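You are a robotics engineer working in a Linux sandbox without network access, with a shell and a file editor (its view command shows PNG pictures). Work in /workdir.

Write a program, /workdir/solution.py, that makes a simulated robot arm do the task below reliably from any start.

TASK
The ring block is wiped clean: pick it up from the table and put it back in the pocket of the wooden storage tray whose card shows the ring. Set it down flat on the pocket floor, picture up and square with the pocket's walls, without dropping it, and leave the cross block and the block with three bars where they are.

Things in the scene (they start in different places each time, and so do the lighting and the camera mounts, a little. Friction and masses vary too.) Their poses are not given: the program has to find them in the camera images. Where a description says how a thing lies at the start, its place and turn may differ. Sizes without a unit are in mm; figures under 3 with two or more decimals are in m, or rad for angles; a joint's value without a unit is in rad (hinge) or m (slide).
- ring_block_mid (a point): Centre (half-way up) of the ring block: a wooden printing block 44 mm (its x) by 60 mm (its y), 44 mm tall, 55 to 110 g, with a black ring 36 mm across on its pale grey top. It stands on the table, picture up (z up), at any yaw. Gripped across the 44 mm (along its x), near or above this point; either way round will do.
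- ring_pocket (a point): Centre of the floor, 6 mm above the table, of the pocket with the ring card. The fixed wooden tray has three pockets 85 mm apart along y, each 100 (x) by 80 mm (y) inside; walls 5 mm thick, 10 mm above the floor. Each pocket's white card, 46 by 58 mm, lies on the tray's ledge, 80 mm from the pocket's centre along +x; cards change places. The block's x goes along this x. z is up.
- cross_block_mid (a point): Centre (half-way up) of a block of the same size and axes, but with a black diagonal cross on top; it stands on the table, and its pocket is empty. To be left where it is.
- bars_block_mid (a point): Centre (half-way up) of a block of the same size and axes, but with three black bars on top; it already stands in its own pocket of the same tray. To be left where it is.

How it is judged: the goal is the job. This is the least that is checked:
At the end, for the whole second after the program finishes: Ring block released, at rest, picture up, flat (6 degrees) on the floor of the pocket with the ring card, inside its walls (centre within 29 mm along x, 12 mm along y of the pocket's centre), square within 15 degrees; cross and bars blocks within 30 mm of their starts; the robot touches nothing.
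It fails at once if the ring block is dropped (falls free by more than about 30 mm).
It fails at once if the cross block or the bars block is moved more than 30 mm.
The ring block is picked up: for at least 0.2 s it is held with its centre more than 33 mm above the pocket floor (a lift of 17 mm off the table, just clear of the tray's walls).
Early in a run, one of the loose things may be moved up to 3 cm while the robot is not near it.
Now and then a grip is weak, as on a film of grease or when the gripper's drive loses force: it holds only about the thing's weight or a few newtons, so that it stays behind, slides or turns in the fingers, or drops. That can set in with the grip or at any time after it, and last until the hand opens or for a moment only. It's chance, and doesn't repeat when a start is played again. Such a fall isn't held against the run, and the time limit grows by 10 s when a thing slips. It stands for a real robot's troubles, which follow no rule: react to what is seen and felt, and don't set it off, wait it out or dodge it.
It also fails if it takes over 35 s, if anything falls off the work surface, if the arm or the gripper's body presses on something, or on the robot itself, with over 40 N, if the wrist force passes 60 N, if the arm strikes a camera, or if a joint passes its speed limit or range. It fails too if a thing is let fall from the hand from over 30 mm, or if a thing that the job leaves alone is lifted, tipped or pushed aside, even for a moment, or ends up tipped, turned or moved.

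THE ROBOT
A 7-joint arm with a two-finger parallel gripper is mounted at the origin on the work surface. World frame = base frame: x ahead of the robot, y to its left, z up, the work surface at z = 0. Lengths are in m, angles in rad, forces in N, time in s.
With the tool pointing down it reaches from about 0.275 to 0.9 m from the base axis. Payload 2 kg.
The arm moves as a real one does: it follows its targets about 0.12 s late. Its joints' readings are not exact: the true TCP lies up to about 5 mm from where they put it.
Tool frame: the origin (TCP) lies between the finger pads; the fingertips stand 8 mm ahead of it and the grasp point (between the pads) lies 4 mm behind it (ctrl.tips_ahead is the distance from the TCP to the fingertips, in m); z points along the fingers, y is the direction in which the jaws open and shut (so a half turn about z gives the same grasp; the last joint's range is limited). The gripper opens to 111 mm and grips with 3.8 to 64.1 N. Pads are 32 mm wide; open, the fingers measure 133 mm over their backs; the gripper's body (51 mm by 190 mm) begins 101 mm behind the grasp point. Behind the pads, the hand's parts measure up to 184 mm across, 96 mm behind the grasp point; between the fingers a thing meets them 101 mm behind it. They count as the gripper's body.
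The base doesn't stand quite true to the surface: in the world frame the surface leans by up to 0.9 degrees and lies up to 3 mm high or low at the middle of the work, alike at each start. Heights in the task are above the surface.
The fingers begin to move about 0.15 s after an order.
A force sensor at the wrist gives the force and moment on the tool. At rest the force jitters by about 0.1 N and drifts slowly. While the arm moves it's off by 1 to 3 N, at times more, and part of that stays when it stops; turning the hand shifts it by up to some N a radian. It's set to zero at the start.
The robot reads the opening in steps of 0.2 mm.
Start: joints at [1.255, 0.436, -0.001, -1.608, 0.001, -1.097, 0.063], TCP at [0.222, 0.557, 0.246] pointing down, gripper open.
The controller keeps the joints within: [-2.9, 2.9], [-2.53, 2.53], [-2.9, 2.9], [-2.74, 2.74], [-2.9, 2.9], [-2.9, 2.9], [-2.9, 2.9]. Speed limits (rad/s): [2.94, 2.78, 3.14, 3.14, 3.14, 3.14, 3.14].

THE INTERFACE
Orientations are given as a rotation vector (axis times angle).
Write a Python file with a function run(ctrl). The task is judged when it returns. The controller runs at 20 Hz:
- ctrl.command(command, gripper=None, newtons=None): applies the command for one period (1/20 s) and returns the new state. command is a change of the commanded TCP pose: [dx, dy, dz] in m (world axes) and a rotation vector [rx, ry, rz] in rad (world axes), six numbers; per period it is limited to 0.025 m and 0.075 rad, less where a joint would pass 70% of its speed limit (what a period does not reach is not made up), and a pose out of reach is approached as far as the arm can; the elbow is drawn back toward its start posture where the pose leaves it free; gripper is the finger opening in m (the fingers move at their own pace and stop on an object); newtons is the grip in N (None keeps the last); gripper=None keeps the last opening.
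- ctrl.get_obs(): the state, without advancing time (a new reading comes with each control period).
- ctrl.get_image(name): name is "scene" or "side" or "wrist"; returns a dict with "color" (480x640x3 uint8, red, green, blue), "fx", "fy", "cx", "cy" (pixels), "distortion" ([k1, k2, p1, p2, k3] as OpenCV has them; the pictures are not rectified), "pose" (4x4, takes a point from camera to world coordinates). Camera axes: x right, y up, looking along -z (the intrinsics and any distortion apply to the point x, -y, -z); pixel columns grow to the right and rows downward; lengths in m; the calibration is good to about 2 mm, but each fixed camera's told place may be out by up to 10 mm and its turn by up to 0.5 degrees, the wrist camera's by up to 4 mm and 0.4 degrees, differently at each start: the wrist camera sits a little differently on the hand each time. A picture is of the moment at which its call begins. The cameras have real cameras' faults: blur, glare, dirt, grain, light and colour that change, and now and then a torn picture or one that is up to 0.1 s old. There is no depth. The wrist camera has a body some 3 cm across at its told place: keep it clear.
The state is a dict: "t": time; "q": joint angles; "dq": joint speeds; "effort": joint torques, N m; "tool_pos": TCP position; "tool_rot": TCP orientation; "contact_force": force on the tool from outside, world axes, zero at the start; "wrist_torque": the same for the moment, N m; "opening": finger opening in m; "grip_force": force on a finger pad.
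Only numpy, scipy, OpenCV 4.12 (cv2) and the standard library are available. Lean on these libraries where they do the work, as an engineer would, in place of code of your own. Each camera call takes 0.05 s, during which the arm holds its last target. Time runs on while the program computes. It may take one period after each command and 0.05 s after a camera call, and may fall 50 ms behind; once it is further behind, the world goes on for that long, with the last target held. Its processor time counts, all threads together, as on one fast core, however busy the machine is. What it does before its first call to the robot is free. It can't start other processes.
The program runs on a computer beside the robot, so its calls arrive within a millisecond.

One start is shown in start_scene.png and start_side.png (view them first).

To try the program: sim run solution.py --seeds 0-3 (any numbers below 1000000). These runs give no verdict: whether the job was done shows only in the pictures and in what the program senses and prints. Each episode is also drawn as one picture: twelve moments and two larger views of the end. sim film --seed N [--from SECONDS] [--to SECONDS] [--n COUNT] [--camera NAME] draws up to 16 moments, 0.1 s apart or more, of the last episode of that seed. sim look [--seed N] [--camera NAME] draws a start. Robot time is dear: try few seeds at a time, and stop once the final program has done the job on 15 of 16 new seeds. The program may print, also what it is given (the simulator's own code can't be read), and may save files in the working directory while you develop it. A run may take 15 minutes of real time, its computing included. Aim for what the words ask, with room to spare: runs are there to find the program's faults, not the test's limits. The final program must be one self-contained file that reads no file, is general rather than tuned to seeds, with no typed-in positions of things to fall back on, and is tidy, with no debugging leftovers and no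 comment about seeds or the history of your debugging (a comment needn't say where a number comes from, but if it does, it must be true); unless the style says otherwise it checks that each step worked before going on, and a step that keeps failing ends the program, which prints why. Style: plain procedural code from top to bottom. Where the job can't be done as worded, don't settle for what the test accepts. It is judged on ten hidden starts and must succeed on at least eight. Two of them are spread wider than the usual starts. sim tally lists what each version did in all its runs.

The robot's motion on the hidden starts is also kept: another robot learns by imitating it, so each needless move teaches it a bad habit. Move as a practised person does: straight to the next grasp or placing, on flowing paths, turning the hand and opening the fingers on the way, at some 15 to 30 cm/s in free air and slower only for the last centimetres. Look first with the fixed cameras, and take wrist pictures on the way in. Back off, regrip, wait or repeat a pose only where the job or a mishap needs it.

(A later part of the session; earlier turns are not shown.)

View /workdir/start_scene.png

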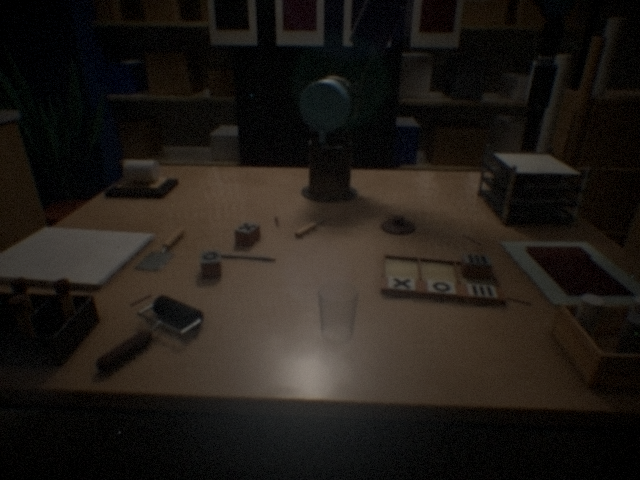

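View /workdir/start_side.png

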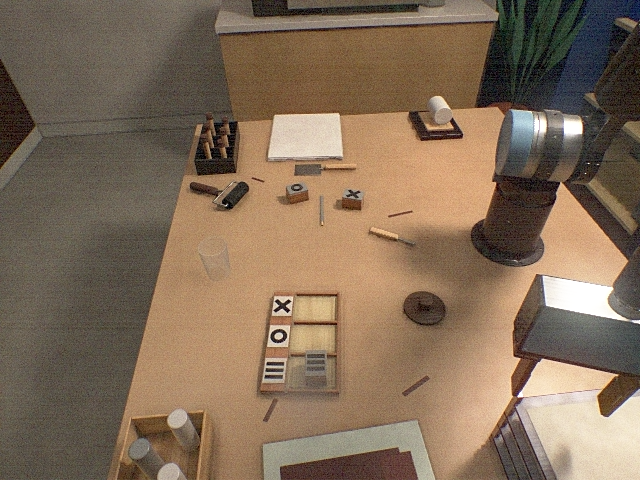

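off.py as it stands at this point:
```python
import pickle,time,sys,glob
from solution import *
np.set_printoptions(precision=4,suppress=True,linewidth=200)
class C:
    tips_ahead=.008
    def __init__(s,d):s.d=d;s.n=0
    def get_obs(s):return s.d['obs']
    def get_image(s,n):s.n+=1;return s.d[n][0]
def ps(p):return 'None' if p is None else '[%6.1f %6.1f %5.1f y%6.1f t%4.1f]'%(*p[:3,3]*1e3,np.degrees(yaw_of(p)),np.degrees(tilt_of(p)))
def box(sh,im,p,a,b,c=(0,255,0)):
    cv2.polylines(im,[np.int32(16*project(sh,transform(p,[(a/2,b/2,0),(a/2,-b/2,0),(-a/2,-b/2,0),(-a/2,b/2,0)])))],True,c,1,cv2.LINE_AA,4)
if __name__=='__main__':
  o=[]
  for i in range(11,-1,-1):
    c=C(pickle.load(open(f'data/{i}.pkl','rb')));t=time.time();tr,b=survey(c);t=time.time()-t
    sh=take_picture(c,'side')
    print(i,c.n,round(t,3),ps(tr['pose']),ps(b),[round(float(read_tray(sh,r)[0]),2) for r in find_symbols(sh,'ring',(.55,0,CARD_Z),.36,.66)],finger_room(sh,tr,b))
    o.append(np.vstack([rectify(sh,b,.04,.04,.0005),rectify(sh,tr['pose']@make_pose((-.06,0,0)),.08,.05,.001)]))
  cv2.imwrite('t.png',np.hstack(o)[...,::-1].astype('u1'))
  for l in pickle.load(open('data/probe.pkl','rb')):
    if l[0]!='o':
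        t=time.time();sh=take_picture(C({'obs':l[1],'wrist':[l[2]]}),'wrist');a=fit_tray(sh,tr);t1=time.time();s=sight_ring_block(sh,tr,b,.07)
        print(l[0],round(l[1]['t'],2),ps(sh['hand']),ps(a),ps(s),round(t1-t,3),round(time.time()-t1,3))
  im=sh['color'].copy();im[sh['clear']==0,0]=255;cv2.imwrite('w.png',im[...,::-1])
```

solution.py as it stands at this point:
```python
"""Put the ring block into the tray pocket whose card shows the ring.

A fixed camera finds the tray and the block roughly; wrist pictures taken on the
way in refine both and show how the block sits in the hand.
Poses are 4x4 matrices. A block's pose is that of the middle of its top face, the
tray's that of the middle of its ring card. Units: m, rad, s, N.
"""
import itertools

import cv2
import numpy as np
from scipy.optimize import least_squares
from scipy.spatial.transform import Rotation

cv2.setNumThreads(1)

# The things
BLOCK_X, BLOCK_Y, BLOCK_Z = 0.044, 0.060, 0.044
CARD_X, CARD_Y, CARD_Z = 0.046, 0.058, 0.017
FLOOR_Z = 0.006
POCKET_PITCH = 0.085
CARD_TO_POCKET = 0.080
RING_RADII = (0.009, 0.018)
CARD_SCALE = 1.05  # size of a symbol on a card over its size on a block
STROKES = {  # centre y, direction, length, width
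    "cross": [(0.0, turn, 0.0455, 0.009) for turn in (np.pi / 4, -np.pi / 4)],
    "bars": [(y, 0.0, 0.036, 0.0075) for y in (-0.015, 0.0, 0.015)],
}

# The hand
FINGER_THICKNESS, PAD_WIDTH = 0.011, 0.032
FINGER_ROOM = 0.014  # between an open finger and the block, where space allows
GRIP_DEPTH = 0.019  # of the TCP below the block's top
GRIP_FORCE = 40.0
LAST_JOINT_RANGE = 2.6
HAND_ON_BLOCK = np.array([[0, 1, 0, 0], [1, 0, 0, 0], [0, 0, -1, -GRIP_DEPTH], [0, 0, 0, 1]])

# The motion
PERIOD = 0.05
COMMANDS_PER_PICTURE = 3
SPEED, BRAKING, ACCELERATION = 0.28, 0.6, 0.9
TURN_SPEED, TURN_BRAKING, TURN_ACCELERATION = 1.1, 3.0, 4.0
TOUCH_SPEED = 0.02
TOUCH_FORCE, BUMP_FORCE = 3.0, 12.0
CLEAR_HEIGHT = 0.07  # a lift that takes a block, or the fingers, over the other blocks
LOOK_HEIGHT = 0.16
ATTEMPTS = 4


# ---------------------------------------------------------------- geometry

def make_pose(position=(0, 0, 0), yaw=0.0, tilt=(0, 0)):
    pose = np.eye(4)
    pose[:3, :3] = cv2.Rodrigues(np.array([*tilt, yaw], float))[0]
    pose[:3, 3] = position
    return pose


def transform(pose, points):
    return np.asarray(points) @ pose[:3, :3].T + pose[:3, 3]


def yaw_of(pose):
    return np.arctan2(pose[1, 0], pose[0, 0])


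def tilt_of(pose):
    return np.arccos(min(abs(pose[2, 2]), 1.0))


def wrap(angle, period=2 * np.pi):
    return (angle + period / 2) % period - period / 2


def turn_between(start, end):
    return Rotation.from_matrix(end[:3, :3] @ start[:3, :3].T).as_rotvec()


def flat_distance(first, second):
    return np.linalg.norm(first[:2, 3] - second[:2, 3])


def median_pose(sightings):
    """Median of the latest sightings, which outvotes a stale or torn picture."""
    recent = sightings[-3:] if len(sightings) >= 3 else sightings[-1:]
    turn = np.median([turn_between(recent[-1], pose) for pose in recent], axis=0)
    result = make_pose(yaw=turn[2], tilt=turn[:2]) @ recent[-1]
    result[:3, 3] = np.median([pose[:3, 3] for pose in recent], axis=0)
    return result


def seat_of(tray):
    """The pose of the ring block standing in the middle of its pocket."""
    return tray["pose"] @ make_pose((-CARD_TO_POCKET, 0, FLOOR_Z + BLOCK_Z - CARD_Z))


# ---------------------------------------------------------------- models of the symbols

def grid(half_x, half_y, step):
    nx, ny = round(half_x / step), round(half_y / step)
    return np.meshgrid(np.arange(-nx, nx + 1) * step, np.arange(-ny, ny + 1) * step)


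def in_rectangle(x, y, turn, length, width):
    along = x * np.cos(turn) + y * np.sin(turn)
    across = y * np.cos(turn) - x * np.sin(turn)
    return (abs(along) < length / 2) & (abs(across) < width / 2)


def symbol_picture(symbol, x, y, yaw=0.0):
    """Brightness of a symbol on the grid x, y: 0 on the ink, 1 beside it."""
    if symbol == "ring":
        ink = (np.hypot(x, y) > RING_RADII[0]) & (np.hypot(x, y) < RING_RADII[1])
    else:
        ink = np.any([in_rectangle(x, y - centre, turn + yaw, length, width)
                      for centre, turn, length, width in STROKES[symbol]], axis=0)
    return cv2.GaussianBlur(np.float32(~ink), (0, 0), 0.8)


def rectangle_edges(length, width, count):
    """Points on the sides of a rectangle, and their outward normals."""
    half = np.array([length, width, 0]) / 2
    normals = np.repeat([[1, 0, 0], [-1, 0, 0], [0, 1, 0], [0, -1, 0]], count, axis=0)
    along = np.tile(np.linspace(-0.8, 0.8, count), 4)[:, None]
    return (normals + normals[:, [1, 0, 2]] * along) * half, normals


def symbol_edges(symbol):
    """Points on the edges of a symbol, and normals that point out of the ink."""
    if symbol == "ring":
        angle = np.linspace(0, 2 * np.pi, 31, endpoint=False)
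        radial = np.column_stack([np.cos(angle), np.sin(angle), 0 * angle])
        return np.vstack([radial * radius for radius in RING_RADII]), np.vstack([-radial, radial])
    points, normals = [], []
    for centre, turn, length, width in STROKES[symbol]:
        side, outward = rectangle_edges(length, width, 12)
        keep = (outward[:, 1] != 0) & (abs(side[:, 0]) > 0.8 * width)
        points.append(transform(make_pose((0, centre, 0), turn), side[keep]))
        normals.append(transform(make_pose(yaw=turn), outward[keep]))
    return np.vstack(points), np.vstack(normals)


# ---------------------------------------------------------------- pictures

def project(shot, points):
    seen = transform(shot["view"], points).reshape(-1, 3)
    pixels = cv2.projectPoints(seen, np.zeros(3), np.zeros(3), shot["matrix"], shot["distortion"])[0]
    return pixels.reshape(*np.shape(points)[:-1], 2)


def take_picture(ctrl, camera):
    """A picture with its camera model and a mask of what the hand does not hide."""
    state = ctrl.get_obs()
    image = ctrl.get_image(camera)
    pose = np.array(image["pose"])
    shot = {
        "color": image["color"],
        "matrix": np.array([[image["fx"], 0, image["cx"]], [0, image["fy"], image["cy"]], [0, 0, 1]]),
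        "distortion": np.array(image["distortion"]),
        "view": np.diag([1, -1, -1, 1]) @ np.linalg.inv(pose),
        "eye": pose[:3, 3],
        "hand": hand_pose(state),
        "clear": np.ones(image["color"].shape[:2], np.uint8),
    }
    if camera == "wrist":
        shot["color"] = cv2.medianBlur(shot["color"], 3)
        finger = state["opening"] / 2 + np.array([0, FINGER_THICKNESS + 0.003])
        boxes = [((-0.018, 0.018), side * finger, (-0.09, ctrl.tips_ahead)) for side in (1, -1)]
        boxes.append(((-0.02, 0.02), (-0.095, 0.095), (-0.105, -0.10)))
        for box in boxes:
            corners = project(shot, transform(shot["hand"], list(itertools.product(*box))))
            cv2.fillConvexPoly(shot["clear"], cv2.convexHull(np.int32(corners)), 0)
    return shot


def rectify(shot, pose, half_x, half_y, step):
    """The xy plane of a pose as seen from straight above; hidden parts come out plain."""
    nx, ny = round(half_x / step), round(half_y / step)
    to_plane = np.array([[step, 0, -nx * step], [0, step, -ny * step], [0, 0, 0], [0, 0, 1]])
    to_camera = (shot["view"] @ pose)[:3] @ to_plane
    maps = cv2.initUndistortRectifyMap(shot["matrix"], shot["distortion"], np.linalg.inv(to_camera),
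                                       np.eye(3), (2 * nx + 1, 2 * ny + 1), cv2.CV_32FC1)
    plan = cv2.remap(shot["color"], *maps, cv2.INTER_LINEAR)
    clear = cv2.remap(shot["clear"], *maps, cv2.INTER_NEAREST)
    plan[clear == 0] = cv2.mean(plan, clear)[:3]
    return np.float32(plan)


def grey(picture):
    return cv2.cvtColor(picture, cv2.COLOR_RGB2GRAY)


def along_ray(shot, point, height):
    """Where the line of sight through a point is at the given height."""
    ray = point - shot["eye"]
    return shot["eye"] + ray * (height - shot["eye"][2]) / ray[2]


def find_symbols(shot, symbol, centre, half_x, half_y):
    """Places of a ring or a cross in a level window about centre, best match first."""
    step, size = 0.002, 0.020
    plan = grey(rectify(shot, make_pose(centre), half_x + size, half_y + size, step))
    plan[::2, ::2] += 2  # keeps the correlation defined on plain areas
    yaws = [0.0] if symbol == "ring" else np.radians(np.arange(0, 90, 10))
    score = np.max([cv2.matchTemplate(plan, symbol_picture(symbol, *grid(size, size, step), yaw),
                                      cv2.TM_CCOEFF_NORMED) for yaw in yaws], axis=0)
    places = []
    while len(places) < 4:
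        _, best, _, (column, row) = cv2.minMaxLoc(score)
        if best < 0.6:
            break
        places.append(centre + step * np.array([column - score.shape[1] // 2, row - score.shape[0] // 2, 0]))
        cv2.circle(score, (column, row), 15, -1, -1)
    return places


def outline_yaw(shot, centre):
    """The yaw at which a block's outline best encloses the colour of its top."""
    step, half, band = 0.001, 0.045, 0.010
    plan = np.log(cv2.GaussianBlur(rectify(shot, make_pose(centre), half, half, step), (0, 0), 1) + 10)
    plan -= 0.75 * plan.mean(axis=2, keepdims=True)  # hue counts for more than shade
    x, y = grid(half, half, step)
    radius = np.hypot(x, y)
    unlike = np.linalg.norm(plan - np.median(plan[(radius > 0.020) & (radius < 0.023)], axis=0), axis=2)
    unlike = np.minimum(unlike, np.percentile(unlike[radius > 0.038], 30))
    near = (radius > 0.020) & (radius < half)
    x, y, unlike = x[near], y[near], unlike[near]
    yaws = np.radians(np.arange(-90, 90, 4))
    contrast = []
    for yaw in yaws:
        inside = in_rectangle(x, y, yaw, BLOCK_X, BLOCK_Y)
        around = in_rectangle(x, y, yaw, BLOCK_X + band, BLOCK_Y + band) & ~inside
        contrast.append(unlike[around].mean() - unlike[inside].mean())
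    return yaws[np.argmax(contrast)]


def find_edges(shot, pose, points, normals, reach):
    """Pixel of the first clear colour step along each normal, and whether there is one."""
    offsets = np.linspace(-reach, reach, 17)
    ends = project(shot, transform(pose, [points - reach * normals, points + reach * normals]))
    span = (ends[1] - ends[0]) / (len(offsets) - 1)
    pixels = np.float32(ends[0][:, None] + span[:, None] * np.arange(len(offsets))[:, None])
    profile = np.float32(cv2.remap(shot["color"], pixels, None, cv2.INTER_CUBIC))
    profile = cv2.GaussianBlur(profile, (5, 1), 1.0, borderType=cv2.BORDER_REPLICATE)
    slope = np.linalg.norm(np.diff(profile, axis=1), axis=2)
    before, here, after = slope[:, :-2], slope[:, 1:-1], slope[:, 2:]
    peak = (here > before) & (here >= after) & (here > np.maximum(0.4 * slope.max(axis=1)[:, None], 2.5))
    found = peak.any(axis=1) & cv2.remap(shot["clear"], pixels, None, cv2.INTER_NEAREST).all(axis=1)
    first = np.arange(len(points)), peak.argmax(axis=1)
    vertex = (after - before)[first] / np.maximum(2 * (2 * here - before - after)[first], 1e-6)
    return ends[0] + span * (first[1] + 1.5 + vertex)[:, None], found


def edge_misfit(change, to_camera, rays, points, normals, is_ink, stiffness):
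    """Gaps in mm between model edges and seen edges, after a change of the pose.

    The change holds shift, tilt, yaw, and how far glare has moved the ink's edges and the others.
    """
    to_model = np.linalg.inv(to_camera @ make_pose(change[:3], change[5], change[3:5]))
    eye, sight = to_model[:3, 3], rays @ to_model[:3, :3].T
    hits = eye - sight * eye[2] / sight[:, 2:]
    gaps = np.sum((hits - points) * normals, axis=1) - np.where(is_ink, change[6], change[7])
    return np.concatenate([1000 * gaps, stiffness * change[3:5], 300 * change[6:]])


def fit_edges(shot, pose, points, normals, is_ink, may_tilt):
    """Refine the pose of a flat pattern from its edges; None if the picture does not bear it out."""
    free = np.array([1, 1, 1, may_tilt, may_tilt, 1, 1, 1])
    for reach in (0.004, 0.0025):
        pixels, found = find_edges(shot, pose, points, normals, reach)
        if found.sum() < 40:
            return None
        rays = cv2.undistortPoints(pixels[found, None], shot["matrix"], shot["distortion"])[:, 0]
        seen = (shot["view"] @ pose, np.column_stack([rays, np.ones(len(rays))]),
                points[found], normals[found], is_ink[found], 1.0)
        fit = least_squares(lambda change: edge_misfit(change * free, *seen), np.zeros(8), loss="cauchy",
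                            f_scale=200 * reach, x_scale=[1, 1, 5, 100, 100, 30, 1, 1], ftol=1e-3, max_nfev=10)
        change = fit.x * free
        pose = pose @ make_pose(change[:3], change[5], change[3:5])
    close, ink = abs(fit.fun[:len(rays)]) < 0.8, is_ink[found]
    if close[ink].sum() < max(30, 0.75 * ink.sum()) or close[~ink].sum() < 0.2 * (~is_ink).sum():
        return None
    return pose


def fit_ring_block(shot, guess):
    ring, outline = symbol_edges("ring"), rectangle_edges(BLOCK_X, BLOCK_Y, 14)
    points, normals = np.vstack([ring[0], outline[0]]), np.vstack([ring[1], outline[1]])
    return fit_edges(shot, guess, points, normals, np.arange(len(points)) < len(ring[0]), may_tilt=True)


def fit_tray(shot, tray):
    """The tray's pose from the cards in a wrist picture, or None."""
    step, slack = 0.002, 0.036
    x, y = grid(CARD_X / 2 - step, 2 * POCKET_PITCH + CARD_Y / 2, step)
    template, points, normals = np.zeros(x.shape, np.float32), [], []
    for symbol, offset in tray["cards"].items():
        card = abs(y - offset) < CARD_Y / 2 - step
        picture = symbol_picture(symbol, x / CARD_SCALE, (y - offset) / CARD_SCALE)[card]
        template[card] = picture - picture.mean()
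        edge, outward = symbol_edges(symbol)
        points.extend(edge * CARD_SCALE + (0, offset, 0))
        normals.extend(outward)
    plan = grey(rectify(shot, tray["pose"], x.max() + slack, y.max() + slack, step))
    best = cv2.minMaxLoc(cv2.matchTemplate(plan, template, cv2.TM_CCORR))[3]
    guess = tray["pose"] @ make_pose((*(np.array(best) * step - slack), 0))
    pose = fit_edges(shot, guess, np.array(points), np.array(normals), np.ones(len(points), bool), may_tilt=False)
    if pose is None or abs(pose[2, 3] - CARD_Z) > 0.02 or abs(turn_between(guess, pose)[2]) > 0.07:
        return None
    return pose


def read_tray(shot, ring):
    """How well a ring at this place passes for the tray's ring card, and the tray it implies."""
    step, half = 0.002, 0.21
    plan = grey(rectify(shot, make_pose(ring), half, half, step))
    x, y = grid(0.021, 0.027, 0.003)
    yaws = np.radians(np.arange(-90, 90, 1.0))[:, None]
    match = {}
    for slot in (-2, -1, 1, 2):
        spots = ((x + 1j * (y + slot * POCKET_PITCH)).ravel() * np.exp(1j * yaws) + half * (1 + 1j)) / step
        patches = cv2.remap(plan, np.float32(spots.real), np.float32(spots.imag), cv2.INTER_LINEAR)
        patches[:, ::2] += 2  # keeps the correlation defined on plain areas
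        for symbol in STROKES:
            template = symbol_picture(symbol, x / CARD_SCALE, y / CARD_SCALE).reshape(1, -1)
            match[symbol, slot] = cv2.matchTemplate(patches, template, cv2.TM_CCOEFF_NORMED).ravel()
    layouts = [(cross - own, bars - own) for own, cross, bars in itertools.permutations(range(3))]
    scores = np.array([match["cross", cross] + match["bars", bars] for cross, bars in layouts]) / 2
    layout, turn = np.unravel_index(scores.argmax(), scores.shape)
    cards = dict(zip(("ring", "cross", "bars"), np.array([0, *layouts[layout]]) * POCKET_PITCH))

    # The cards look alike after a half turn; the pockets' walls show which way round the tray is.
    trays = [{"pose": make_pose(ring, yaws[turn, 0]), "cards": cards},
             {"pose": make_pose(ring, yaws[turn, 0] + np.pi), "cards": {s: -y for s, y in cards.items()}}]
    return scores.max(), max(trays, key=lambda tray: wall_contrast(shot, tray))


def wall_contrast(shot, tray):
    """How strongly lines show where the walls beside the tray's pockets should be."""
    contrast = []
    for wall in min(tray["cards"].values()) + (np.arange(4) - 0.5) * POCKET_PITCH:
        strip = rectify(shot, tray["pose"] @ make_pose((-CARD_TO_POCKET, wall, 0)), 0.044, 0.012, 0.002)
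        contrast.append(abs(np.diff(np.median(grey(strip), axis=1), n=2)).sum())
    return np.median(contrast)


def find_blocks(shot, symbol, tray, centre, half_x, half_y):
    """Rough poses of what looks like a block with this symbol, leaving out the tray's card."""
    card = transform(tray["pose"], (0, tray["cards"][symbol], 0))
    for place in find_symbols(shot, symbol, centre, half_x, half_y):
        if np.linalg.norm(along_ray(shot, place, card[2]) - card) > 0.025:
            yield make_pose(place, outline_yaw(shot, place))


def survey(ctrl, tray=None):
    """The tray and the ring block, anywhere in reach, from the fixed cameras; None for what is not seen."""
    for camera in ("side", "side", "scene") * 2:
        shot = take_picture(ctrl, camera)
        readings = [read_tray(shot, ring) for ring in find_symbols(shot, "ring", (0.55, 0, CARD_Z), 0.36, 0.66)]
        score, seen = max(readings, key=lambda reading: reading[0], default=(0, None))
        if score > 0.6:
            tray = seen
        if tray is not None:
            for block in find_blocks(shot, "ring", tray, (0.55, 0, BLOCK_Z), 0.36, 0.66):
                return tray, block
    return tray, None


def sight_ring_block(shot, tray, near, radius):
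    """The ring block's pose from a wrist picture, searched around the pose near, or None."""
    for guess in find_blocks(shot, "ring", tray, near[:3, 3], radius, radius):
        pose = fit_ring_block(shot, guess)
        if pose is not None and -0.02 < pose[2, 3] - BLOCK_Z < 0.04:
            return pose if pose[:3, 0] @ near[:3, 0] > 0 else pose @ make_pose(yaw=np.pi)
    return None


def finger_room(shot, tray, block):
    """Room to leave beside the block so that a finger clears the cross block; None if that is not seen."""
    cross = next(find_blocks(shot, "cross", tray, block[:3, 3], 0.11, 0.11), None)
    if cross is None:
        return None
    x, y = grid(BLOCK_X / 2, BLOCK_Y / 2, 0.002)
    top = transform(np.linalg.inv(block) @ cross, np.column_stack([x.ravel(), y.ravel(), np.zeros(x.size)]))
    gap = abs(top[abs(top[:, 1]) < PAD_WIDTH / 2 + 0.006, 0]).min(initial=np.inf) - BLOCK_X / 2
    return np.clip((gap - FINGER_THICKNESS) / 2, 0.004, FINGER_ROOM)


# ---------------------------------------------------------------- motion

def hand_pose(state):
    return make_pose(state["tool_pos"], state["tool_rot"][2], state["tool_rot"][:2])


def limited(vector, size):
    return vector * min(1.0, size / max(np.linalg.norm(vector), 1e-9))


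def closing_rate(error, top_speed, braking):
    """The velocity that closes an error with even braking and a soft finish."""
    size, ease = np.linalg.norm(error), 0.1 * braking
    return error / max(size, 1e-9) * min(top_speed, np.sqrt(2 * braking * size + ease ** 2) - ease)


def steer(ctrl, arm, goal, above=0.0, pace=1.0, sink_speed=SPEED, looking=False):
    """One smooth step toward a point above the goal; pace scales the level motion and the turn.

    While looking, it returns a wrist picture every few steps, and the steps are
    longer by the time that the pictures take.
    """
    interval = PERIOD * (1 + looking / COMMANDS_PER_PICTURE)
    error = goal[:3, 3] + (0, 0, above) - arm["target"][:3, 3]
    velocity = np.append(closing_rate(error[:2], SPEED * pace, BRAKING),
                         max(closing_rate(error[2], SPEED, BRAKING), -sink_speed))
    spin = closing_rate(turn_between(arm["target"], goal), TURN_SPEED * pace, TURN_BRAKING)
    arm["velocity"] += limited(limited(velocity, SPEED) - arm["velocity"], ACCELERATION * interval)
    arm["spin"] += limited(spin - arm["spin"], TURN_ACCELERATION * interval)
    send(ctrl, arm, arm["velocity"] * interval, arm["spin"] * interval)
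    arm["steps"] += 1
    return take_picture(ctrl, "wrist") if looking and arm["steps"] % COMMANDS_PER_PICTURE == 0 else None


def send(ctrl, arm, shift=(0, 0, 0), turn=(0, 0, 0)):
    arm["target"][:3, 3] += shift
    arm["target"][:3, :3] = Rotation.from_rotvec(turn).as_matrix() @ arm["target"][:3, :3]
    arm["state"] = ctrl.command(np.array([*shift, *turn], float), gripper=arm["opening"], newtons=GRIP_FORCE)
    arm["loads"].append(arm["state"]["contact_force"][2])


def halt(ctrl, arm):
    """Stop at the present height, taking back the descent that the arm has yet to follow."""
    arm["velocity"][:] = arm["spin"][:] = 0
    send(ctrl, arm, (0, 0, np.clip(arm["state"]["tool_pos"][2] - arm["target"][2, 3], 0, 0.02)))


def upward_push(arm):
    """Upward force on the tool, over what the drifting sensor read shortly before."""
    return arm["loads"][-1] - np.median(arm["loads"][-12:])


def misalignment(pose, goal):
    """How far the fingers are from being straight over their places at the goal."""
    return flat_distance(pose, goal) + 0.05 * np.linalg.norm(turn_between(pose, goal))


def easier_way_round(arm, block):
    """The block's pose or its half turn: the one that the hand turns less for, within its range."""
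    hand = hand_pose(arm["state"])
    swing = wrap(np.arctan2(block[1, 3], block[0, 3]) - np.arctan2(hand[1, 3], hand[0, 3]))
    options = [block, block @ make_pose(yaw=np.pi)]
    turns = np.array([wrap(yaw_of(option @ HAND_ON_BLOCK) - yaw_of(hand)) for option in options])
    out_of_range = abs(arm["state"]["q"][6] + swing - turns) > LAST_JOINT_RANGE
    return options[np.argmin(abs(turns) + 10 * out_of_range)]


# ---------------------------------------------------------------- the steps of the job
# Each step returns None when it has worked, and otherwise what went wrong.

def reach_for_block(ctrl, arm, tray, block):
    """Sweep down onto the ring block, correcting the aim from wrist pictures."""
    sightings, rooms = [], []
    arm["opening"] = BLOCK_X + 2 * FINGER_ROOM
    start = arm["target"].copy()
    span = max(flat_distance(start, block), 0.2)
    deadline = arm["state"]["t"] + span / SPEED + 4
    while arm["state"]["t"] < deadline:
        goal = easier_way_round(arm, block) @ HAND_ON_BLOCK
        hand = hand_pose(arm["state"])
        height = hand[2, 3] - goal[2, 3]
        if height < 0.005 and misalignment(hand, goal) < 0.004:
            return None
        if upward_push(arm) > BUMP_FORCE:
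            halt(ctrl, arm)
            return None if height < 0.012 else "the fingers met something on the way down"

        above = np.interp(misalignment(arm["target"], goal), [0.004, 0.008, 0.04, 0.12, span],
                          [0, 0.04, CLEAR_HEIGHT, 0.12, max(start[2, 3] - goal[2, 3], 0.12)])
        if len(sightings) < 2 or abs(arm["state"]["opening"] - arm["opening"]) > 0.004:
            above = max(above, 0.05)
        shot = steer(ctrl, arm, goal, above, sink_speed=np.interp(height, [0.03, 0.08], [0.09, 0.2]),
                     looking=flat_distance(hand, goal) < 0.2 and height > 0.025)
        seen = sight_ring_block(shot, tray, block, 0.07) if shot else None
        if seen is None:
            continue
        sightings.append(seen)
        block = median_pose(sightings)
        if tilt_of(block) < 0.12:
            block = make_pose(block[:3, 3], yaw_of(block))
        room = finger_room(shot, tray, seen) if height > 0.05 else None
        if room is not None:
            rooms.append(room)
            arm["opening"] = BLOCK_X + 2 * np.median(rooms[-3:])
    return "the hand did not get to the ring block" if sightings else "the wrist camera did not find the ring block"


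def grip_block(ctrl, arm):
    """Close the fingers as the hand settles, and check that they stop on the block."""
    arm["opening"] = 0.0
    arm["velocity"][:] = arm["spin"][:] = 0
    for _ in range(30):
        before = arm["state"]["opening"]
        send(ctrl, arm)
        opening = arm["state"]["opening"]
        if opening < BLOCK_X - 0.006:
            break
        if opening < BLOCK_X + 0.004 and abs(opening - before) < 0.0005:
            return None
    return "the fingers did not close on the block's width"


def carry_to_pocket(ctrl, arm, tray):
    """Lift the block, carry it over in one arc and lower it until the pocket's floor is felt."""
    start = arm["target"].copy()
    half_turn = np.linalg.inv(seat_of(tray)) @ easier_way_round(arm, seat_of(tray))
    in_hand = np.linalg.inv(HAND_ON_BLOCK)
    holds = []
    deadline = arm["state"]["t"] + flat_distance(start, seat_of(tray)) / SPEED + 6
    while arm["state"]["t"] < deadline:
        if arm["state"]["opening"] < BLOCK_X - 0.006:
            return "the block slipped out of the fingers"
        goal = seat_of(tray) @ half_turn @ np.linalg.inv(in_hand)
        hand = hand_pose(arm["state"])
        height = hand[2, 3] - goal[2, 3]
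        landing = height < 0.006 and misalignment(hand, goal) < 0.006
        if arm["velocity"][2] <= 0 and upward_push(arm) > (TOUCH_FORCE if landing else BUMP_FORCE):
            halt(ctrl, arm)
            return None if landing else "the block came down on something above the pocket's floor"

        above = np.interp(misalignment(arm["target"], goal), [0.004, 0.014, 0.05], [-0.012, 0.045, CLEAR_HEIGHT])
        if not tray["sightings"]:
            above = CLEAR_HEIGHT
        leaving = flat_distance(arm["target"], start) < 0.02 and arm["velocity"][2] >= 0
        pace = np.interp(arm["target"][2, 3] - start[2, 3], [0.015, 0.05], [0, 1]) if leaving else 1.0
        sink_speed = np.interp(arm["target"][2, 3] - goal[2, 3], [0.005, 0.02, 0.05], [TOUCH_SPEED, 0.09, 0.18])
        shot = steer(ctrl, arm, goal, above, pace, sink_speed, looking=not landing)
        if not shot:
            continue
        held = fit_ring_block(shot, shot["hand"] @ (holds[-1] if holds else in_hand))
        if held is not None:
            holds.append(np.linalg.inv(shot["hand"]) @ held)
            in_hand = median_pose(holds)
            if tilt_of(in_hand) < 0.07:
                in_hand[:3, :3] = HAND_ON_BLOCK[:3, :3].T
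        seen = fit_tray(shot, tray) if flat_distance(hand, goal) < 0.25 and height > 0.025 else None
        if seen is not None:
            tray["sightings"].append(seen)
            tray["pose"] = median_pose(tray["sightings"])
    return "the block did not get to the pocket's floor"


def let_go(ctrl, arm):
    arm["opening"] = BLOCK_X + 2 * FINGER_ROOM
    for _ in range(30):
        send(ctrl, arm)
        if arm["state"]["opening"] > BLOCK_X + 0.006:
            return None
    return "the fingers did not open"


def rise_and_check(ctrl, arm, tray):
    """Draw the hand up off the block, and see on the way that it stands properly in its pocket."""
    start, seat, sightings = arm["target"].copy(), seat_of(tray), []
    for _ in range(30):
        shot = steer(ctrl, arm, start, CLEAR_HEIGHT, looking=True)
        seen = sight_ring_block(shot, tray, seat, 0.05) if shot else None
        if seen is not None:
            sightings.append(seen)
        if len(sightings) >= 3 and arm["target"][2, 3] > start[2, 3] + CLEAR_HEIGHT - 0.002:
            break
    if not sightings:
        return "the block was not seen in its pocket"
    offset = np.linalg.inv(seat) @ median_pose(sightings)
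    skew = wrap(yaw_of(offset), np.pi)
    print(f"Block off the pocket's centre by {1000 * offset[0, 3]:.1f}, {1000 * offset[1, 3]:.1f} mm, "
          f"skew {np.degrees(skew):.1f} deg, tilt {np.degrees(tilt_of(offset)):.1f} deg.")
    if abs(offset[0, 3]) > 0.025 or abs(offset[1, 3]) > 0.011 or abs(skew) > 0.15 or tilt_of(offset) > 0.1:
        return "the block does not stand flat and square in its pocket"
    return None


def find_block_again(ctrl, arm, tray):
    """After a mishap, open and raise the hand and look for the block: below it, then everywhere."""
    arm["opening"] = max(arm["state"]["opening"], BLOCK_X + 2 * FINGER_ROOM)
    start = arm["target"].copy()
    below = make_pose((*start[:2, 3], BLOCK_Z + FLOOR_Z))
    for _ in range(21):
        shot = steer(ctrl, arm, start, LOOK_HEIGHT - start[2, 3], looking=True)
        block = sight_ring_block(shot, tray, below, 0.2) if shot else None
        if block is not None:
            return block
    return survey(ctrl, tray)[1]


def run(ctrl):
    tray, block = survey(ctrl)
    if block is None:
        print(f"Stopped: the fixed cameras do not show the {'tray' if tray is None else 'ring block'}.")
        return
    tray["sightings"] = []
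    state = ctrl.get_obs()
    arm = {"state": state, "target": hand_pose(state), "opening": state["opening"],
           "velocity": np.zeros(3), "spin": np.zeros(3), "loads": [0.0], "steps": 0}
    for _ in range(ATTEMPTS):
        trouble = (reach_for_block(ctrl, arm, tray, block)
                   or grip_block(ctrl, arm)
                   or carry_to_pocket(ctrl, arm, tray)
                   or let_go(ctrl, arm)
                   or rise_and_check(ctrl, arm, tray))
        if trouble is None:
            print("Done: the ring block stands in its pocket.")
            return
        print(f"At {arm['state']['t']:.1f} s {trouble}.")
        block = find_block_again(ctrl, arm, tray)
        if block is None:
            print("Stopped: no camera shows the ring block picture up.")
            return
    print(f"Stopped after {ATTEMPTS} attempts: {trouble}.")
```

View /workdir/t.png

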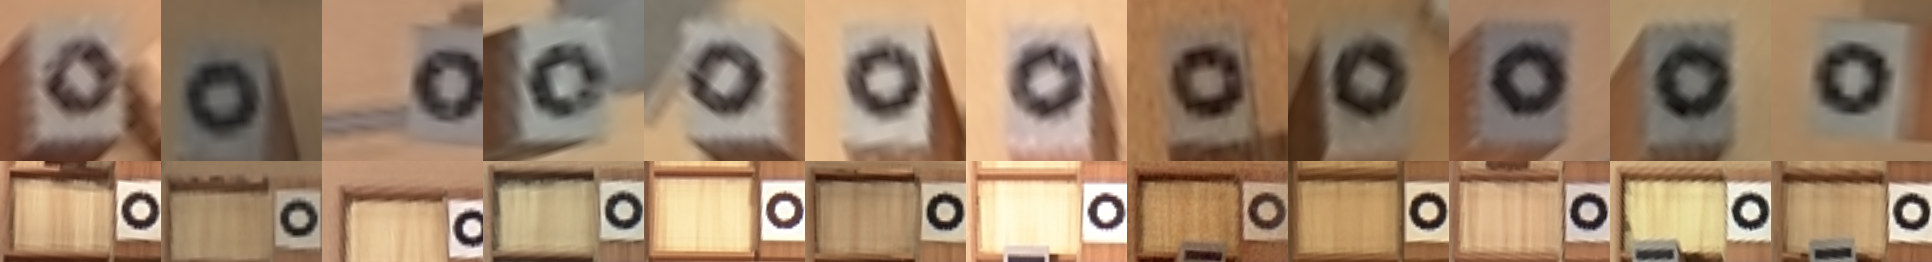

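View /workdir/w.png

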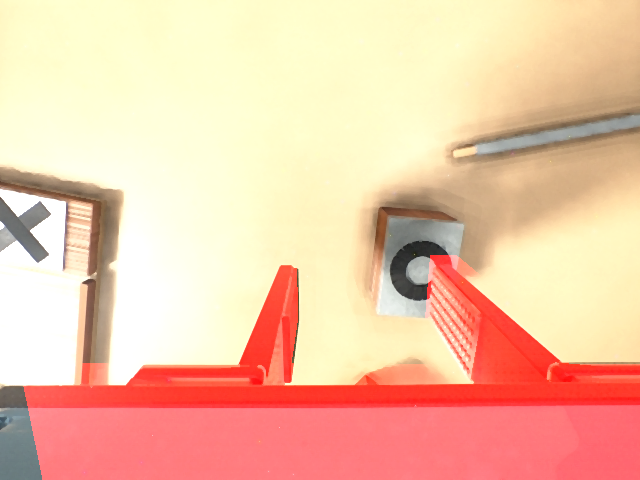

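```bash
cd /workdir; python3 - <<'E'
s=open('solution.py').read()
def rep(a,b):
    global s
    assert s.count(a)==1,a
    s=s.replace(a,b)
rep('''    for slot in (-2, -1, 1, 2):
        spots = ((x + 1j * (y + slot * POCKET_PITCH)).ravel() * np.exp(1j * yaws) + half * (1 + 1j)) / step
''','''    for slot, stretch in itertools.product((-2, -1, 1, 2), (0.98, 1.0, 1.02)):
        card = (x + 1j * (y + slot * stretch * POCKET_PITCH)).ravel()
        spots = (card * np.exp(1j * yaws) + half * (1 + 1j)) / step
''')
rep('''            match[symbol, slot] = cv2.matchTemplate(patches, template, cv2.TM_CCOEFF_NORMED).ravel()
''','''            score = cv2.matchTemplate(patches, template, cv2.TM_CCOEFF_NORMED).ravel()
            match[symbol, slot] = np.maximum(score, match.get((symbol, slot), -1))
''')
rep("if score > 0.6:","if score > 0.7:")
rep("(-0.015, 0.0, 0.015)","(-0.0146, 0.0, 0.0146)")
rep('''    cross = next(find_blocks(shot, "cross", tray, block[:3, 3], 0.11, 0.11), None)
''','''    crosses = find_blocks(shot, "cross", tray, block[:3, 3], 0.12, 0.12)
    cross = next((pose for pose in crosses if flat_distance(pose, block) > BLOCK_X), None)
''')
open('solution.py','w').write(s)
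E
OMP_NUM_THREADS=1 python3 off.py | head -22
python3 -c "
from off import *
tr,b=survey(C(pickle.load(open('data/0.pkl','rb'))))
for l in [l for l in pickle.load(open('data/probe.pkl','rb')) if l[0]=='i'][:2]:
    sh=take_picture(C({'obs':l[1],'wrist':[l[2]]}),'wrist');a=fit_tray(sh,tr);print(ps(a))
    for k,v in tr['cards'].items():print(k,ps(fit_tray(sh,{'pose':a,'cards':{k:v}})))
"
cat > tail.py <<'E'

import pickle
_run=run
def _ps(p):
    if p is None or np.ndim(p)==0: return str(p)[:60]
    return '[%6.1f %6.1f %5.1f y%6.1f t%4.1f]'%(*p[:3,3]*1e3,np.degrees(yaw_of(p)),np.degrees(tilt_of(p)))
class _W:
    def __init__(s,c):s.c=c;s.tips_ahead=c.tips_ahead;s.log=[];s.get_obs=c.get_obs
    def get_image(s,n):
        o=s.c.get_obs();i=s.c.get_image(n);s.log.append((n,o,i));return i
    def command(s,d,gripper=None,newtons=None):
        gripper,newtons=_fault(s,gripper,newtons)
        o=s.c.command(d,gripper=gripper,newtons=newtons);s.log.append(('o',o,d));return o
def _fault(w,g,n):return g,n
def run(ctrl):
    w=_W(ctrl)
    def hook(n):
        f=globals()[n]
        def g(*a,**k):
            r=f(*a,**k)
            w.log.append(('f',n,r if n!='fit_ring_block' or r is None else np.linalg.inv(a[0]['hand'])@r));return r
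        globals()[n]=g
    for n in 'sight_ring_block fit_ring_block fit_tray finger_room reach_for_block grip_block carry_to_pocket let_go rise_and_check find_block_again'.split():hook(n)
    try:_run(w)
    finally:
        fn='data/r_%d.pkl'%(int(w.log[0][2]['color'].sum())%1000000);print(fn);pickle.dump(w.log,open(fn,'wb'))
E
cat > go.sh <<'E'
cat solution.py tail.py $2 > dev.py; sim run dev.py --seeds $1 > out.txt; awk '/^seed/{s=$2+0} /data\/r_/{print "mv",$1,"data/run" s ".pkl"}' out.txt | sh; grep -v 'data/r_\|printed' out.txt | sed 's/(forces smoothed.*limit)//'
E
cat > show.py <<'E'
from off import *
t0=float(sys.argv[2]) if len(sys.argv)>2 else 0;t1=float(sys.argv[3]) if len(sys.argv)>3 else 99;t=0
for l in pickle.load(open(f'data/run{sys.argv[1]}.pkl','rb')):
    if l[0]=='o':t=l[1]['t']
    if not t0<=t<=t1:continue
    if l[0]=='o':o=l[1];print('%.2f'%t,ps(hand_pose(o)),'d',*(l[2][:3]*1e3).round(1),'Fz %.1f op %.1f g %.1f'%(o['contact_force'][2],o['opening']*1e3,o['grip_force']))
    if l[0]=='f':print('      ',l[1],ps(l[2]) if np.ndim(l[2])==2 else l[2])
E
sh go.sh 0; python3 show.py 0 2.5
```

```text
11 2 0.079 [ 626.0  108.0  17.0 y -11.0 t 0.0] [ 384.0 -370.0  44.0 y -54.0 t 0.0] [0.91, 0.2] 0.014
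10 2 0.1 [ 670.0  -66.0  17.0 y   2.0 t 0.0] [ 376.0 -250.0  44.0 y   6.0 t 0.0] [0.41, 0.94, 0.65] None
9 2 0.098 [ 700.0   78.0  17.0 y   7.0 t 0.0] [ 566.0 -126.0  44.0 y  86.0 t 0.0] [0.92, 0.37, 0.6] 0.014
8 2 0.103 [ 668.0  128.0  17.0 y   2.0 t 0.0] [ 606.0 -304.0  44.0 y -74.0 t 0.0] [0.95, 0.3, 0.62] 0.014
7 2 0.115 [ 688.0  300.0  17.0 y  -6.0 t 0.0] [ 572.0 -294.0  44.0 y  50.0 t 0.0] [0.24, 0.94, 0.63] 0.014
6 2 0.11 [ 550.0  190.0  17.0 y  -7.0 t 0.0] [ 382.0 -210.0  44.0 y  10.0 t 0.0] [0.92, 0.28, 0.63] 0.014
5 2 0.076 [ 590.0  194.0  17.0 y  -5.0 t 0.0] [ 678.0 -236.0  44.0 y  22.0 t 0.0] [0.95, 0.32] 0.014
4 2 0.073 [ 760.0  140.0  17.0 y  -9.0 t 0.0] [ 592.0 -228.0  44.0 y   6.0 t 0.0] [0.93, 0.23] 0.009041313412533314
3 2 0.109 [ 666.0  206.0  17.0 y   2.0 t 0.0] [ 404.0 -366.0  44.0 y -30.0 t 0.0] [0.89, 0.25, 0.6] None
2 2 0.077 [ 584.0  202.0  17.0 y -10.0 t 0.0] [ 538.0 -134.0  44.0 y -54.0 t 0.0] [0.95, 0.29] None
1 2 0.079 [ 530.0  148.0  17.0 y  10.0 t 0.0] [ 532.0 -176.0  44.0 y -38.0 t 0.0] [0.92, 0.28] 0.014
0 2 0.075 [ 542.0  118.0  17.0 y -11.0 t 0.0] [ 506.0 -190.0  44.0 y  82.0 t 0.0] [0.95, 0.33] 0.014
m 0.25 [ 222.5  555.8 245.4 y  68.5 t 0.1] None None 0.005 0.001
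m 0.5 [ 230.6  542.0 245.7 y  69.1 t 0.0] None None 0.005 0.001
m 0.75 [ 246.5  514.7 246.0 y  70.4 t 0.1] None None 0.004 0.001
m 1.0 [ 268.5  475.7 245.6 y  72.3 t 0.1] None None 0.01 0.001
m 1.25 [ 296.0  427.1 245.1 y  74.6 t 0.1] [ 996.9   13.2  15.8 y -11.6 t 0.0] None 0.012 0.001
m 1.5 [ 327.0  372.0 244.7 y  77.2 t 0.1] [ 549.0  106.4  17.4 y -11.6 t 0.0] None 0.012 0.001
m 1.75 [ 359.7  314.0 244.1 y  79.9 t 0.2] [ 550.8  106.4  17.5 y -11.6 t 0.0] None 0.014 0.001
m 2.0 [ 392.0  256.5 243.4 y  82.6 t 0.2] [ 548.8  107.3  18.4 y -11.7 t 0.0] None 0.012 0.001
m 2.25 [ 421.1  202.8 243.2 y  85.0 t 0.2] [ 547.2  108.2  21.7 y -11.4 t 0.0] None 0.012 0.001
m 2.5 [ 447.1  157.3 242.5 y  87.0 t 0.2] [ 548.6  107.8  21.3 y -11.9 t 0.0] None 0.013 0.001
[ 548.9  107.6  21.5 y -11.8 t 0.0]
ring None
cross None
bars None
[ 549.3  108.5  21.1 y -11.7 t 0.0]
ring None
cross None
bars None
seed 0: ran (9.4 s)
  peaks : {'wrist_N': 40.78, 'joint_speed': 0.29}
    Block off the pocket's centre by 0.1, 0.2 mm, skew -0.6 deg, tilt 3.0 deg.
    Done: the ring block stands in its pocket.
seed 0 drawn, picture: /workdir/pics/film_14_0.png
1 run
2.50 [ 438.4  -15.1 162.0 y  -8.1 t 0.1] d 4.9 -12.9 -2.1 Fz -0.3 op 72.0 g 0.0
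2.55 [ 443.3  -28.1 159.9 y  -8.1 t 0.1] d 6.6 -17.3 -2.7 Fz -0.2 op 72.0 g 0.0
2.60 [ 448.6  -41.5 157.9 y  -8.0 t 0.1] d 6.6 -17.3 -2.7 Fz -0.2 op 72.0 g 0.0
       fit_ring_block [  80.6  153.7 110.1 y -92.5 t 3.3]
       sight_ring_block [ 507.2 -205.0  47.9 y  84.5 t 3.2]
       finger_room None
2.70 [ 460.3  -71.1 153.3 y  -8.3 t 0.2] d 6.1 -17.6 0.5 Fz -1.1 op 72.0 g 0.0
2.75 [ 463.3  -82.5 151.5 y  -8.0 t 0.1] d 6.0 -17.5 -2.1 Fz -1.4 op 72.0 g 0.0
2.80 [ 467.2  -93.9 150.9 y  -7.2 t 0.0] d 5.8 -16.9 -5.3 Fz -1.0 op 72.0 g 0.0
       fit_ring_block [  54.2  107.0 105.1 y -92.2 t 2.8]
       sight_ring_block [ 507.6 -206.9  45.7 y  85.0 t 2.8]
       finger_room None
2.90 [ 479.0 -122.2 147.7 y  -6.4 t 0.3] d 5.5 -16.3 -7.3 Fz 0.6 op 72.0 g 0.0
2.95 [ 481.8 -133.5 144.4 y  -6.1 t 0.2] d 4.8 -14.1 -8.1 Fz 1.1 op 72.0 g 0.0
3.00 [ 485.4 -144.7 139.6 y  -5.6 t 0.2] d 4.1 -12.0 -8.4 Fz 1.1 op 72.0 g 0.0
       fit_ring_block [  32.6   76.0  92.8 y -90.8 t 3.2]
       sight_ring_block [ 510.7 -223.7  47.0 y  85.2 t 3.2]
       finger_room None
3.10 [ 493.4 -168.0 125.8 y  -5.4 t 0.2] d 3.4 -9.9 -8.3 Fz -0.3 op 72.0 g 0.0
3.15 [ 494.5 -175.7 119.5 y  -5.4 t 0.1] d 2.7 -8.0 -8.6 Fz -0.6 op 72.0 g 0.0
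3.20 [ 496.6 -182.6 113.4 y  -5.3 t 0.1] d 2.1 -6.1 -8.5 Fz 0.3 op 72.0 g 0.0
       fit_ring_block [  17.4   40.7  69.5 y -91.4 t 1.3]
       sight_ring_block [ 510.2 -224.8  43.9 y  86.1 t 1.2]
       finger_room None
3.30 [ 501.6 -194.9  99.5 y  -5.3 t 0.1] d 2.0 -8.1 -5.0 Fz -1.4 op 72.0 g 0.0
3.35 [ 502.1 -198.5  94.3 y  -5.2 t 0.1] d 1.5 -6.8 -4.9 Fz -0.4 op 72.0 g 0.0
3.40 [ 503.8 -202.7  90.3 y  -5.0 t 0.1] d 1.1 -5.0 -5.4 Fz 0.3 op 72.0 g 0.0
       fit_ring_block [   8.5   21.4  46.3 y -91.2 t 0.2]
       sight_ring_block [ 510.3 -224.7  44.0 y  86.2 t 0.2]
       finger_room 0.014
3.50 [ 508.1 -213.2  82.6 y  -5.0 t 0.1] d 0.8 -3.8 -5.2 Fz -0.8 op 72.0 g 0.0
3.55 [ 508.5 -216.7  79.3 y  -4.8 t 0.1] d 0.5 -2.7 -9.1 Fz -0.2 op 72.0 g 0.0
3.60 [ 509.4 -219.6  75.2 y  -4.5 t 0.2] d 0.2 -1.1 -9.6 Fz 0.1 op 72.0 g 0.0
       fit_ring_block [   1.2    5.1  31.4 y -90.6 t 0.7]
       sight_ring_block [ 510.3 -224.8  43.9 y  86.1 t 0.7]
       finger_room None
3.70 [ 512.0 -223.3  61.8 y  -4.1 t 0.4] d 0.1 -0.5 -9.0 Fz -0.4 op 72.0 g 0.0
3.75 [ 511.1 -223.5  55.2 y  -4.0 t 0.2] d 0.0 -0.2 -7.0 Fz -0.4 op 72.0 g 0.0
3.80 [ 510.8 -223.9  48.5 y  -4.0 t 0.1] d 0.0 -0.1 -5.7 Fz 0.4 op 72.0 g 0.0
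       fit_ring_block [   0.1    0.7   3.3 y -88.5 t 2.4]
       sight_ring_block [ 510.8 -224.6  45.2 y  84.5 t 2.4]
3.90 [ 510.0 -223.6  36.0 y  -3.9 t 0.0] d 0.0 0.0 -2.9 Fz -1.8 op 72.0 g 0.0
3.95 [ 509.3 -223.2  32.4 y  -3.9 t 0.2] d 0.0 0.0 -2.1 Fz -0.9 op 72.0 g 0.0
4.00 [ 509.5 -223.5  30.4 y  -3.9 t 0.1] d 0.0 0.0 -1.5 Fz -0.4 op 72.0 g 0.0
4.05 [ 510.1 -223.8  29.1 y  -3.9 t 0.0] d 0.0 0.0 -1.0 Fz -0.3 op 72.0 g 0.0
       reach_for_block None
4.10 [ 510.7 -224.0  28.3 y  -3.9 t 0.1] d 0.0 0.0 0.0 Fz -0.1 op 72.0 g 0.0
4.15 [ 510.9 -224.0  27.7 y  -3.9 t 0.1] d 0.0 0.0 0.0 Fz -0.1 op 72.0 g 0.0
4.20 [ 510.8 -224.0  27.4 y  -3.9 t 0.1] d 0.0 0.0 0.0 Fz 0.1 op 72.0 g 0.0
4.25 [ 510.7 -224.1  27.1 y  -3.9 t 0.1] d 0.0 0.0 0.0 Fz 0.2 op 65.7 g 0.0
4.30 [ 510.5 -224.1  26.8 y  -3.9 t 0.1] d 0.0 0.0 0.0 Fz -0.1 op 54.1 g 0.0
4.35 [ 510.4 -224.2  26.6 y  -3.9 t 0.0] d 0.0 0.0 0.0 Fz 2.1 op 43.8 g 39.8
4.40 [ 510.4 -224.2  26.6 y  -3.9 t 0.0] d 0.0 0.0 0.0 Fz -0.3 op 43.8 g 39.8
       grip_block None
4.45 [ 510.4 -224.2  26.6 y  -3.9 t 0.1] d 0.0 0.0 4.0 Fz -1.5 op 43.8 g 39.8
4.50 [ 510.3 -224.2  27.2 y  -3.9 t 0.0] d 0.0 0.0 8.0 Fz -2.2 op 43.8 g 39.8
       fit_ring_block None
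4.60 [ 508.7 -223.6  33.9 y  -3.9 t 0.2] d 0.0 0.0 12.0 Fz -1.6 op 43.8 g 39.8
4.65 [ 508.9 -223.5  39.4 y  -3.9 t 0.2] d -0.5 3.9 12.8 Fz -3.1 op 43.8 g 39.8
4.70 [ 508.5 -222.9  47.6 y  -3.6 t 0.2] d -1.0 7.7 11.8 Fz -2.3 op 43.8 g 39.8
       fit_ring_block [  -0.0    0.8 -17.6 y  90.8 t 0.4]
4.80 [ 508.8 -217.8  69.8 y  -1.8 t 0.1] d -1.5 11.4 10.3 Fz -0.3 op 43.8 g 39.8
4.85 [ 509.9 -213.7  78.6 y  -0.4 t 0.4] d -1.9 14.7 8.0 Fz -0.9 op 43.8 g 39.8
4.90 [ 508.7 -205.9  86.0 y   2.1 t 0.5] d -2.3 17.2 5.0 Fz -0.4 op 43.8 g 39.8
       fit_ring_block None
5.00 [ 505.0 -178.9  98.2 y   8.3 t 0.3] d -2.4 18.4 2.2 Fz -0.2 op 43.8 g 39.8
5.05 [ 504.4 -167.4 102.0 y  10.9 t 0.5] d -2.5 18.5 1.2 Fz -0.4 op 43.8 g 39.8
5.10 [ 502.8 -155.2 103.8 y  14.1 t 0.5] d -2.5 18.5 0.5 Fz -1.4 op 43.8 g 39.8
       fit_ring_block [  -0.1    0.8 -17.3 y  91.6 t 0.3]
5.20 [ 497.4 -123.0 104.7 y  20.9 t 0.3] d -2.5 18.5 0.4 Fz -2.2 op 43.8 g 39.8
5.25 [ 496.1 -110.8 105.2 y  23.6 t 0.3] d -2.5 18.5 0.2 Fz -0.4 op 43.8 g 39.8
5.30 [ 494.7  -98.6 105.3 y  26.8 t 0.3] d -2.5 18.5 0.1 Fz -1.5 op 43.8 g 39.8
       fit_ring_block [  -0.2    0.8 -17.3 y  91.0 t 0.4]
       fit_tray [ 548.0  109.2  20.3 y -11.0 t 0.0]
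5.40 [ 489.9  -67.3 105.0 y  33.5 t 0.2] d -2.0 18.5 1.8 Fz -2.7 op 43.8 g 39.8
5.45 [ 488.5  -55.2 105.5 y  36.2 t 0.2] d -2.0 18.5 0.9 Fz -0.9 op 43.8 g 39.8
5.50 [ 487.3  -42.9 106.3 y  39.4 t 0.2] d -2.0 18.6 0.4 Fz -1.0 op 43.8 g 39.8
       fit_ring_block [  -0.1    0.8 -17.3 y  91.2 t 1.0]
       fit_tray [ 548.1  108.6  21.3 y -11.5 t 0.0]
5.60 [ 484.0  -11.7 107.7 y  46.2 t 0.2] d -1.9 18.5 0.8 Fz -0.6 op 43.8 g 39.8
5.65 [ 483.0    0.5 108.4 y  48.9 t 0.2] d -1.9 18.6 0.3 Fz -0.2 op 43.8 g 39.8
5.70 [ 481.8   12.9 108.8 y  52.0 t 0.2] d -1.9 18.4 0.1 Fz -0.4 op 43.8 g 39.8
       fit_ring_block [  -0.0    0.8 -17.5 y  91.2 t 1.0]
       fit_tray [ 548.3  108.5  21.5 y -11.9 t 0.0]
5.80 [ 478.4   44.0 109.0 y  58.8 t 0.2] d -1.7 16.1 0.0 Fz -0.8 op 43.8 g 39.8
5.85 [ 477.2   55.8 109.1 y  61.5 t 0.2] d -1.4 13.8 0.0 Fz -1.3 op 43.8 g 39.8
5.90 [ 476.2   66.6 109.1 y  64.6 t 0.2] d -1.2 11.6 0.0 Fz -0.1 op 43.8 g 39.8
       fit_ring_block [  -0.0    0.8 -17.6 y  90.9 t 0.5]
       fit_tray [ 548.5  108.9  21.5 y -11.8 t 0.0]
6.00 [ 474.0   89.5 108.9 y  70.0 t 0.3] d -0.9 9.7 -3.5 Fz -0.4 op 43.8 g 39.8
6.05 [ 473.2   96.8 108.5 y  71.7 t 0.3] d -0.7 7.5 -5.3 Fz -0.0 op 43.8 g 39.8
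6.10 [ 473.3  102.7 106.7 y  73.4 t 0.4] d -0.5 5.6 -5.6 Fz 0.6 op 43.8 g 39.8
       fit_ring_block [   0.1    0.8 -18.0 y  91.0 t 1.1]
       fit_tray [ 548.5  109.0  21.5 y -11.7 t 0.0]
6.20 [ 472.0  114.0  97.8 y  75.9 t 0.3] d -0.3 4.1 -9.3 Fz -0.8 op 43.8 g 39.8
6.25 [ 470.7  117.5  92.5 y  76.7 t 0.2] d -0.2 2.5 -11.3 Fz 0.1 op 43.8 g 39.8
6.30 [ 471.1  120.8  85.6 y  77.3 t 0.3] d -0.1 1.4 -9.0 Fz 0.3 op 43.8 g 39.8
       fit_ring_block [  -0.0    0.8 -17.7 y  90.9 t 0.6]
       fit_tray [ 548.5  109.1  21.4 y -11.8 t 0.0]
6.40 [ 469.9  124.7  67.9 y  78.0 t 0.1] d -0.0 0.7 -7.3 Fz -2.7 op 43.8 g 39.8
6.45 [ 468.2  124.9  61.2 y  78.2 t 0.3] d -0.0 0.3 -5.7 Fz -1.7 op 43.8 g 39.8
6.50 [ 468.2  125.2  55.8 y  78.2 t 0.3] d -0.0 0.1 -3.9 Fz -1.5 op 43.8 g 39.8
       fit_ring_block [  -0.1    0.8 -17.5 y  91.4 t 0.8]
6.60 [ 469.0  125.1  47.6 y  78.2 t 0.1] d -0.0 0.0 -2.7 Fz -1.8 op 43.8 g 39.8
6.65 [ 468.9  124.9  45.4 y  78.3 t 0.2] d -0.0 0.0 -1.9 Fz -1.5 op 43.8 g 39.8
6.70 [ 469.4  125.2  44.1 y  78.3 t 0.1] d -0.0 0.0 -1.3 Fz -0.9 op 43.8 g 39.8
       fit_ring_block [  -0.1    0.8 -17.5 y  89.8 t 1.0]
6.80 [ 469.7  125.4  42.0 y  78.2 t 0.1] d -0.0 0.0 -1.3 Fz -1.1 op 43.8 g 39.8
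6.85 [ 469.5  125.4  41.2 y  78.2 t 0.1] d -0.0 0.0 -1.0 Fz -0.8 op 43.8 g 39.8
6.90 [ 469.5  125.5  40.4 y  78.3 t 0.1] d -0.0 0.0 -1.0 Fz -0.3 op 43.8 g 39.8
6.95 [ 469.4  125.6  39.5 y  78.2 t 0.1] d -0.0 0.0 -1.0 Fz -0.6 op 43.8 g 39.8
7.00 [ 469.5  125.6  38.4 y  78.2 t 0.1] d -0.0 0.0 -1.0 Fz -0.9 op 43.8 g 39.8
7.05 [ 469.6  125.6  37.3 y  78.2 t 0.1] d -0.0 0.0 -1.0 Fz -0.8 op 43.8 g 39.8
7.10 [ 469.6  125.7  36.1 y  78.2 t 0.1] d -0.0 0.0 -1.0 Fz -0.8 op 43.8 g 39.8
7.15 [ 469.5  125.5  35.1 y  78.2 t 0.1] d -0.0 0.0 -1.0 Fz 23.0 op 43.8 g 39.8
7.20 [ 469.5  125.4  34.9 y  78.1 t 0.1] d 0.0 0.0 3.2 Fz 49.7 op 43.8 g 39.9
       carry_to_pocket None
7.25 [ 469.6  125.5  35.1 y  78.2 t 0.1] d 0.0 0.0 0.0 Fz 17.4 op 43.8 g 39.9
7.30 [ 469.7  125.6  35.2 y  78.2 t 0.0] d 0.0 0.0 0.0 Fz 6.0 op 43.8 g 39.9
7.35 [ 469.7  125.6  35.3 y  78.2 t 0.0] d 0.0 0.0 0.0 Fz 0.7 op 43.8 g 39.9
7.40 [ 469.6  125.8  35.4 y  78.2 t 0.1] d 0.0 0.0 0.0 Fz 0.1 op 50.1 g 0.0
       let_go None
7.45 [ 469.7  126.0  35.6 y  78.2 t 0.1] d 0.0 0.0 4.0 Fz -0.1 op 61.5 g 0.0
       fit_ring_block [  -0.9    0.9 -16.5 y  91.8 t 3.0]
       sight_ring_block [ 470.4  124.9  52.1 y -13.6 t 2.9]
7.55 [ 469.1  125.8  37.3 y  78.2 t 0.1] d 0.0 0.0 8.0 Fz -0.4 op 70.6 g 0.0
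7.60 [ 468.5  125.7  39.6 y  78.3 t 0.2] d 0.0 0.0 12.0 Fz -1.9 op 71.6 g 0.0
7.65 [ 467.3  125.4  45.0 y  78.3 t 0.4] d 0.0 0.0 12.2 Fz -2.2 op 71.8 g 0.0
       fit_ring_block [   0.6    2.8  -8.2 y  90.5 t 2.5]
       sight_ring_block [ 470.3  125.5  53.1 y -12.3 t 2.7]
7.75 [ 468.3  125.8  64.5 y  78.3 t 0.3] d 0.0 0.0 10.0 Fz 1.2 op 72.0 g 0.0
7.80 [ 470.2  126.4  73.2 y  78.3 t 0.2] d 0.0 0.0 8.0 Fz 0.3 op 72.0 g 0.0
7.85 [ 470.3  126.3  81.1 y  78.3 t 0.2] d 0.0 0.0 6.0 Fz 0.3 op 72.0 g 0.0
       fit_ring_block [  -0.9    0.1  27.6 y  90.7 t 3.0]
       sight_ring_block [ 470.3  125.5  53.5 y -12.4 t 3.0]
7.95 [ 470.7  126.2  94.4 y  78.2 t 0.3] d 0.0 0.0 4.3 Fz 1.4 op 72.0 g 0.0
8.00 [ 471.2  126.3  98.1 y  78.2 t 0.4] d 0.0 0.0 2.8 Fz 0.6 op 72.0 g 0.0
8.05 [ 470.5  126.2 100.6 y  78.2 t 0.3] d 0.0 0.0 1.6 Fz -0.2 op 72.0 g 0.0
       fit_ring_block [  -1.0   -0.2  46.9 y  90.7 t 3.2]
       sight_ring_block [ 470.3  125.4  53.7 y -12.5 t 3.1]
       rise_and_check None
```

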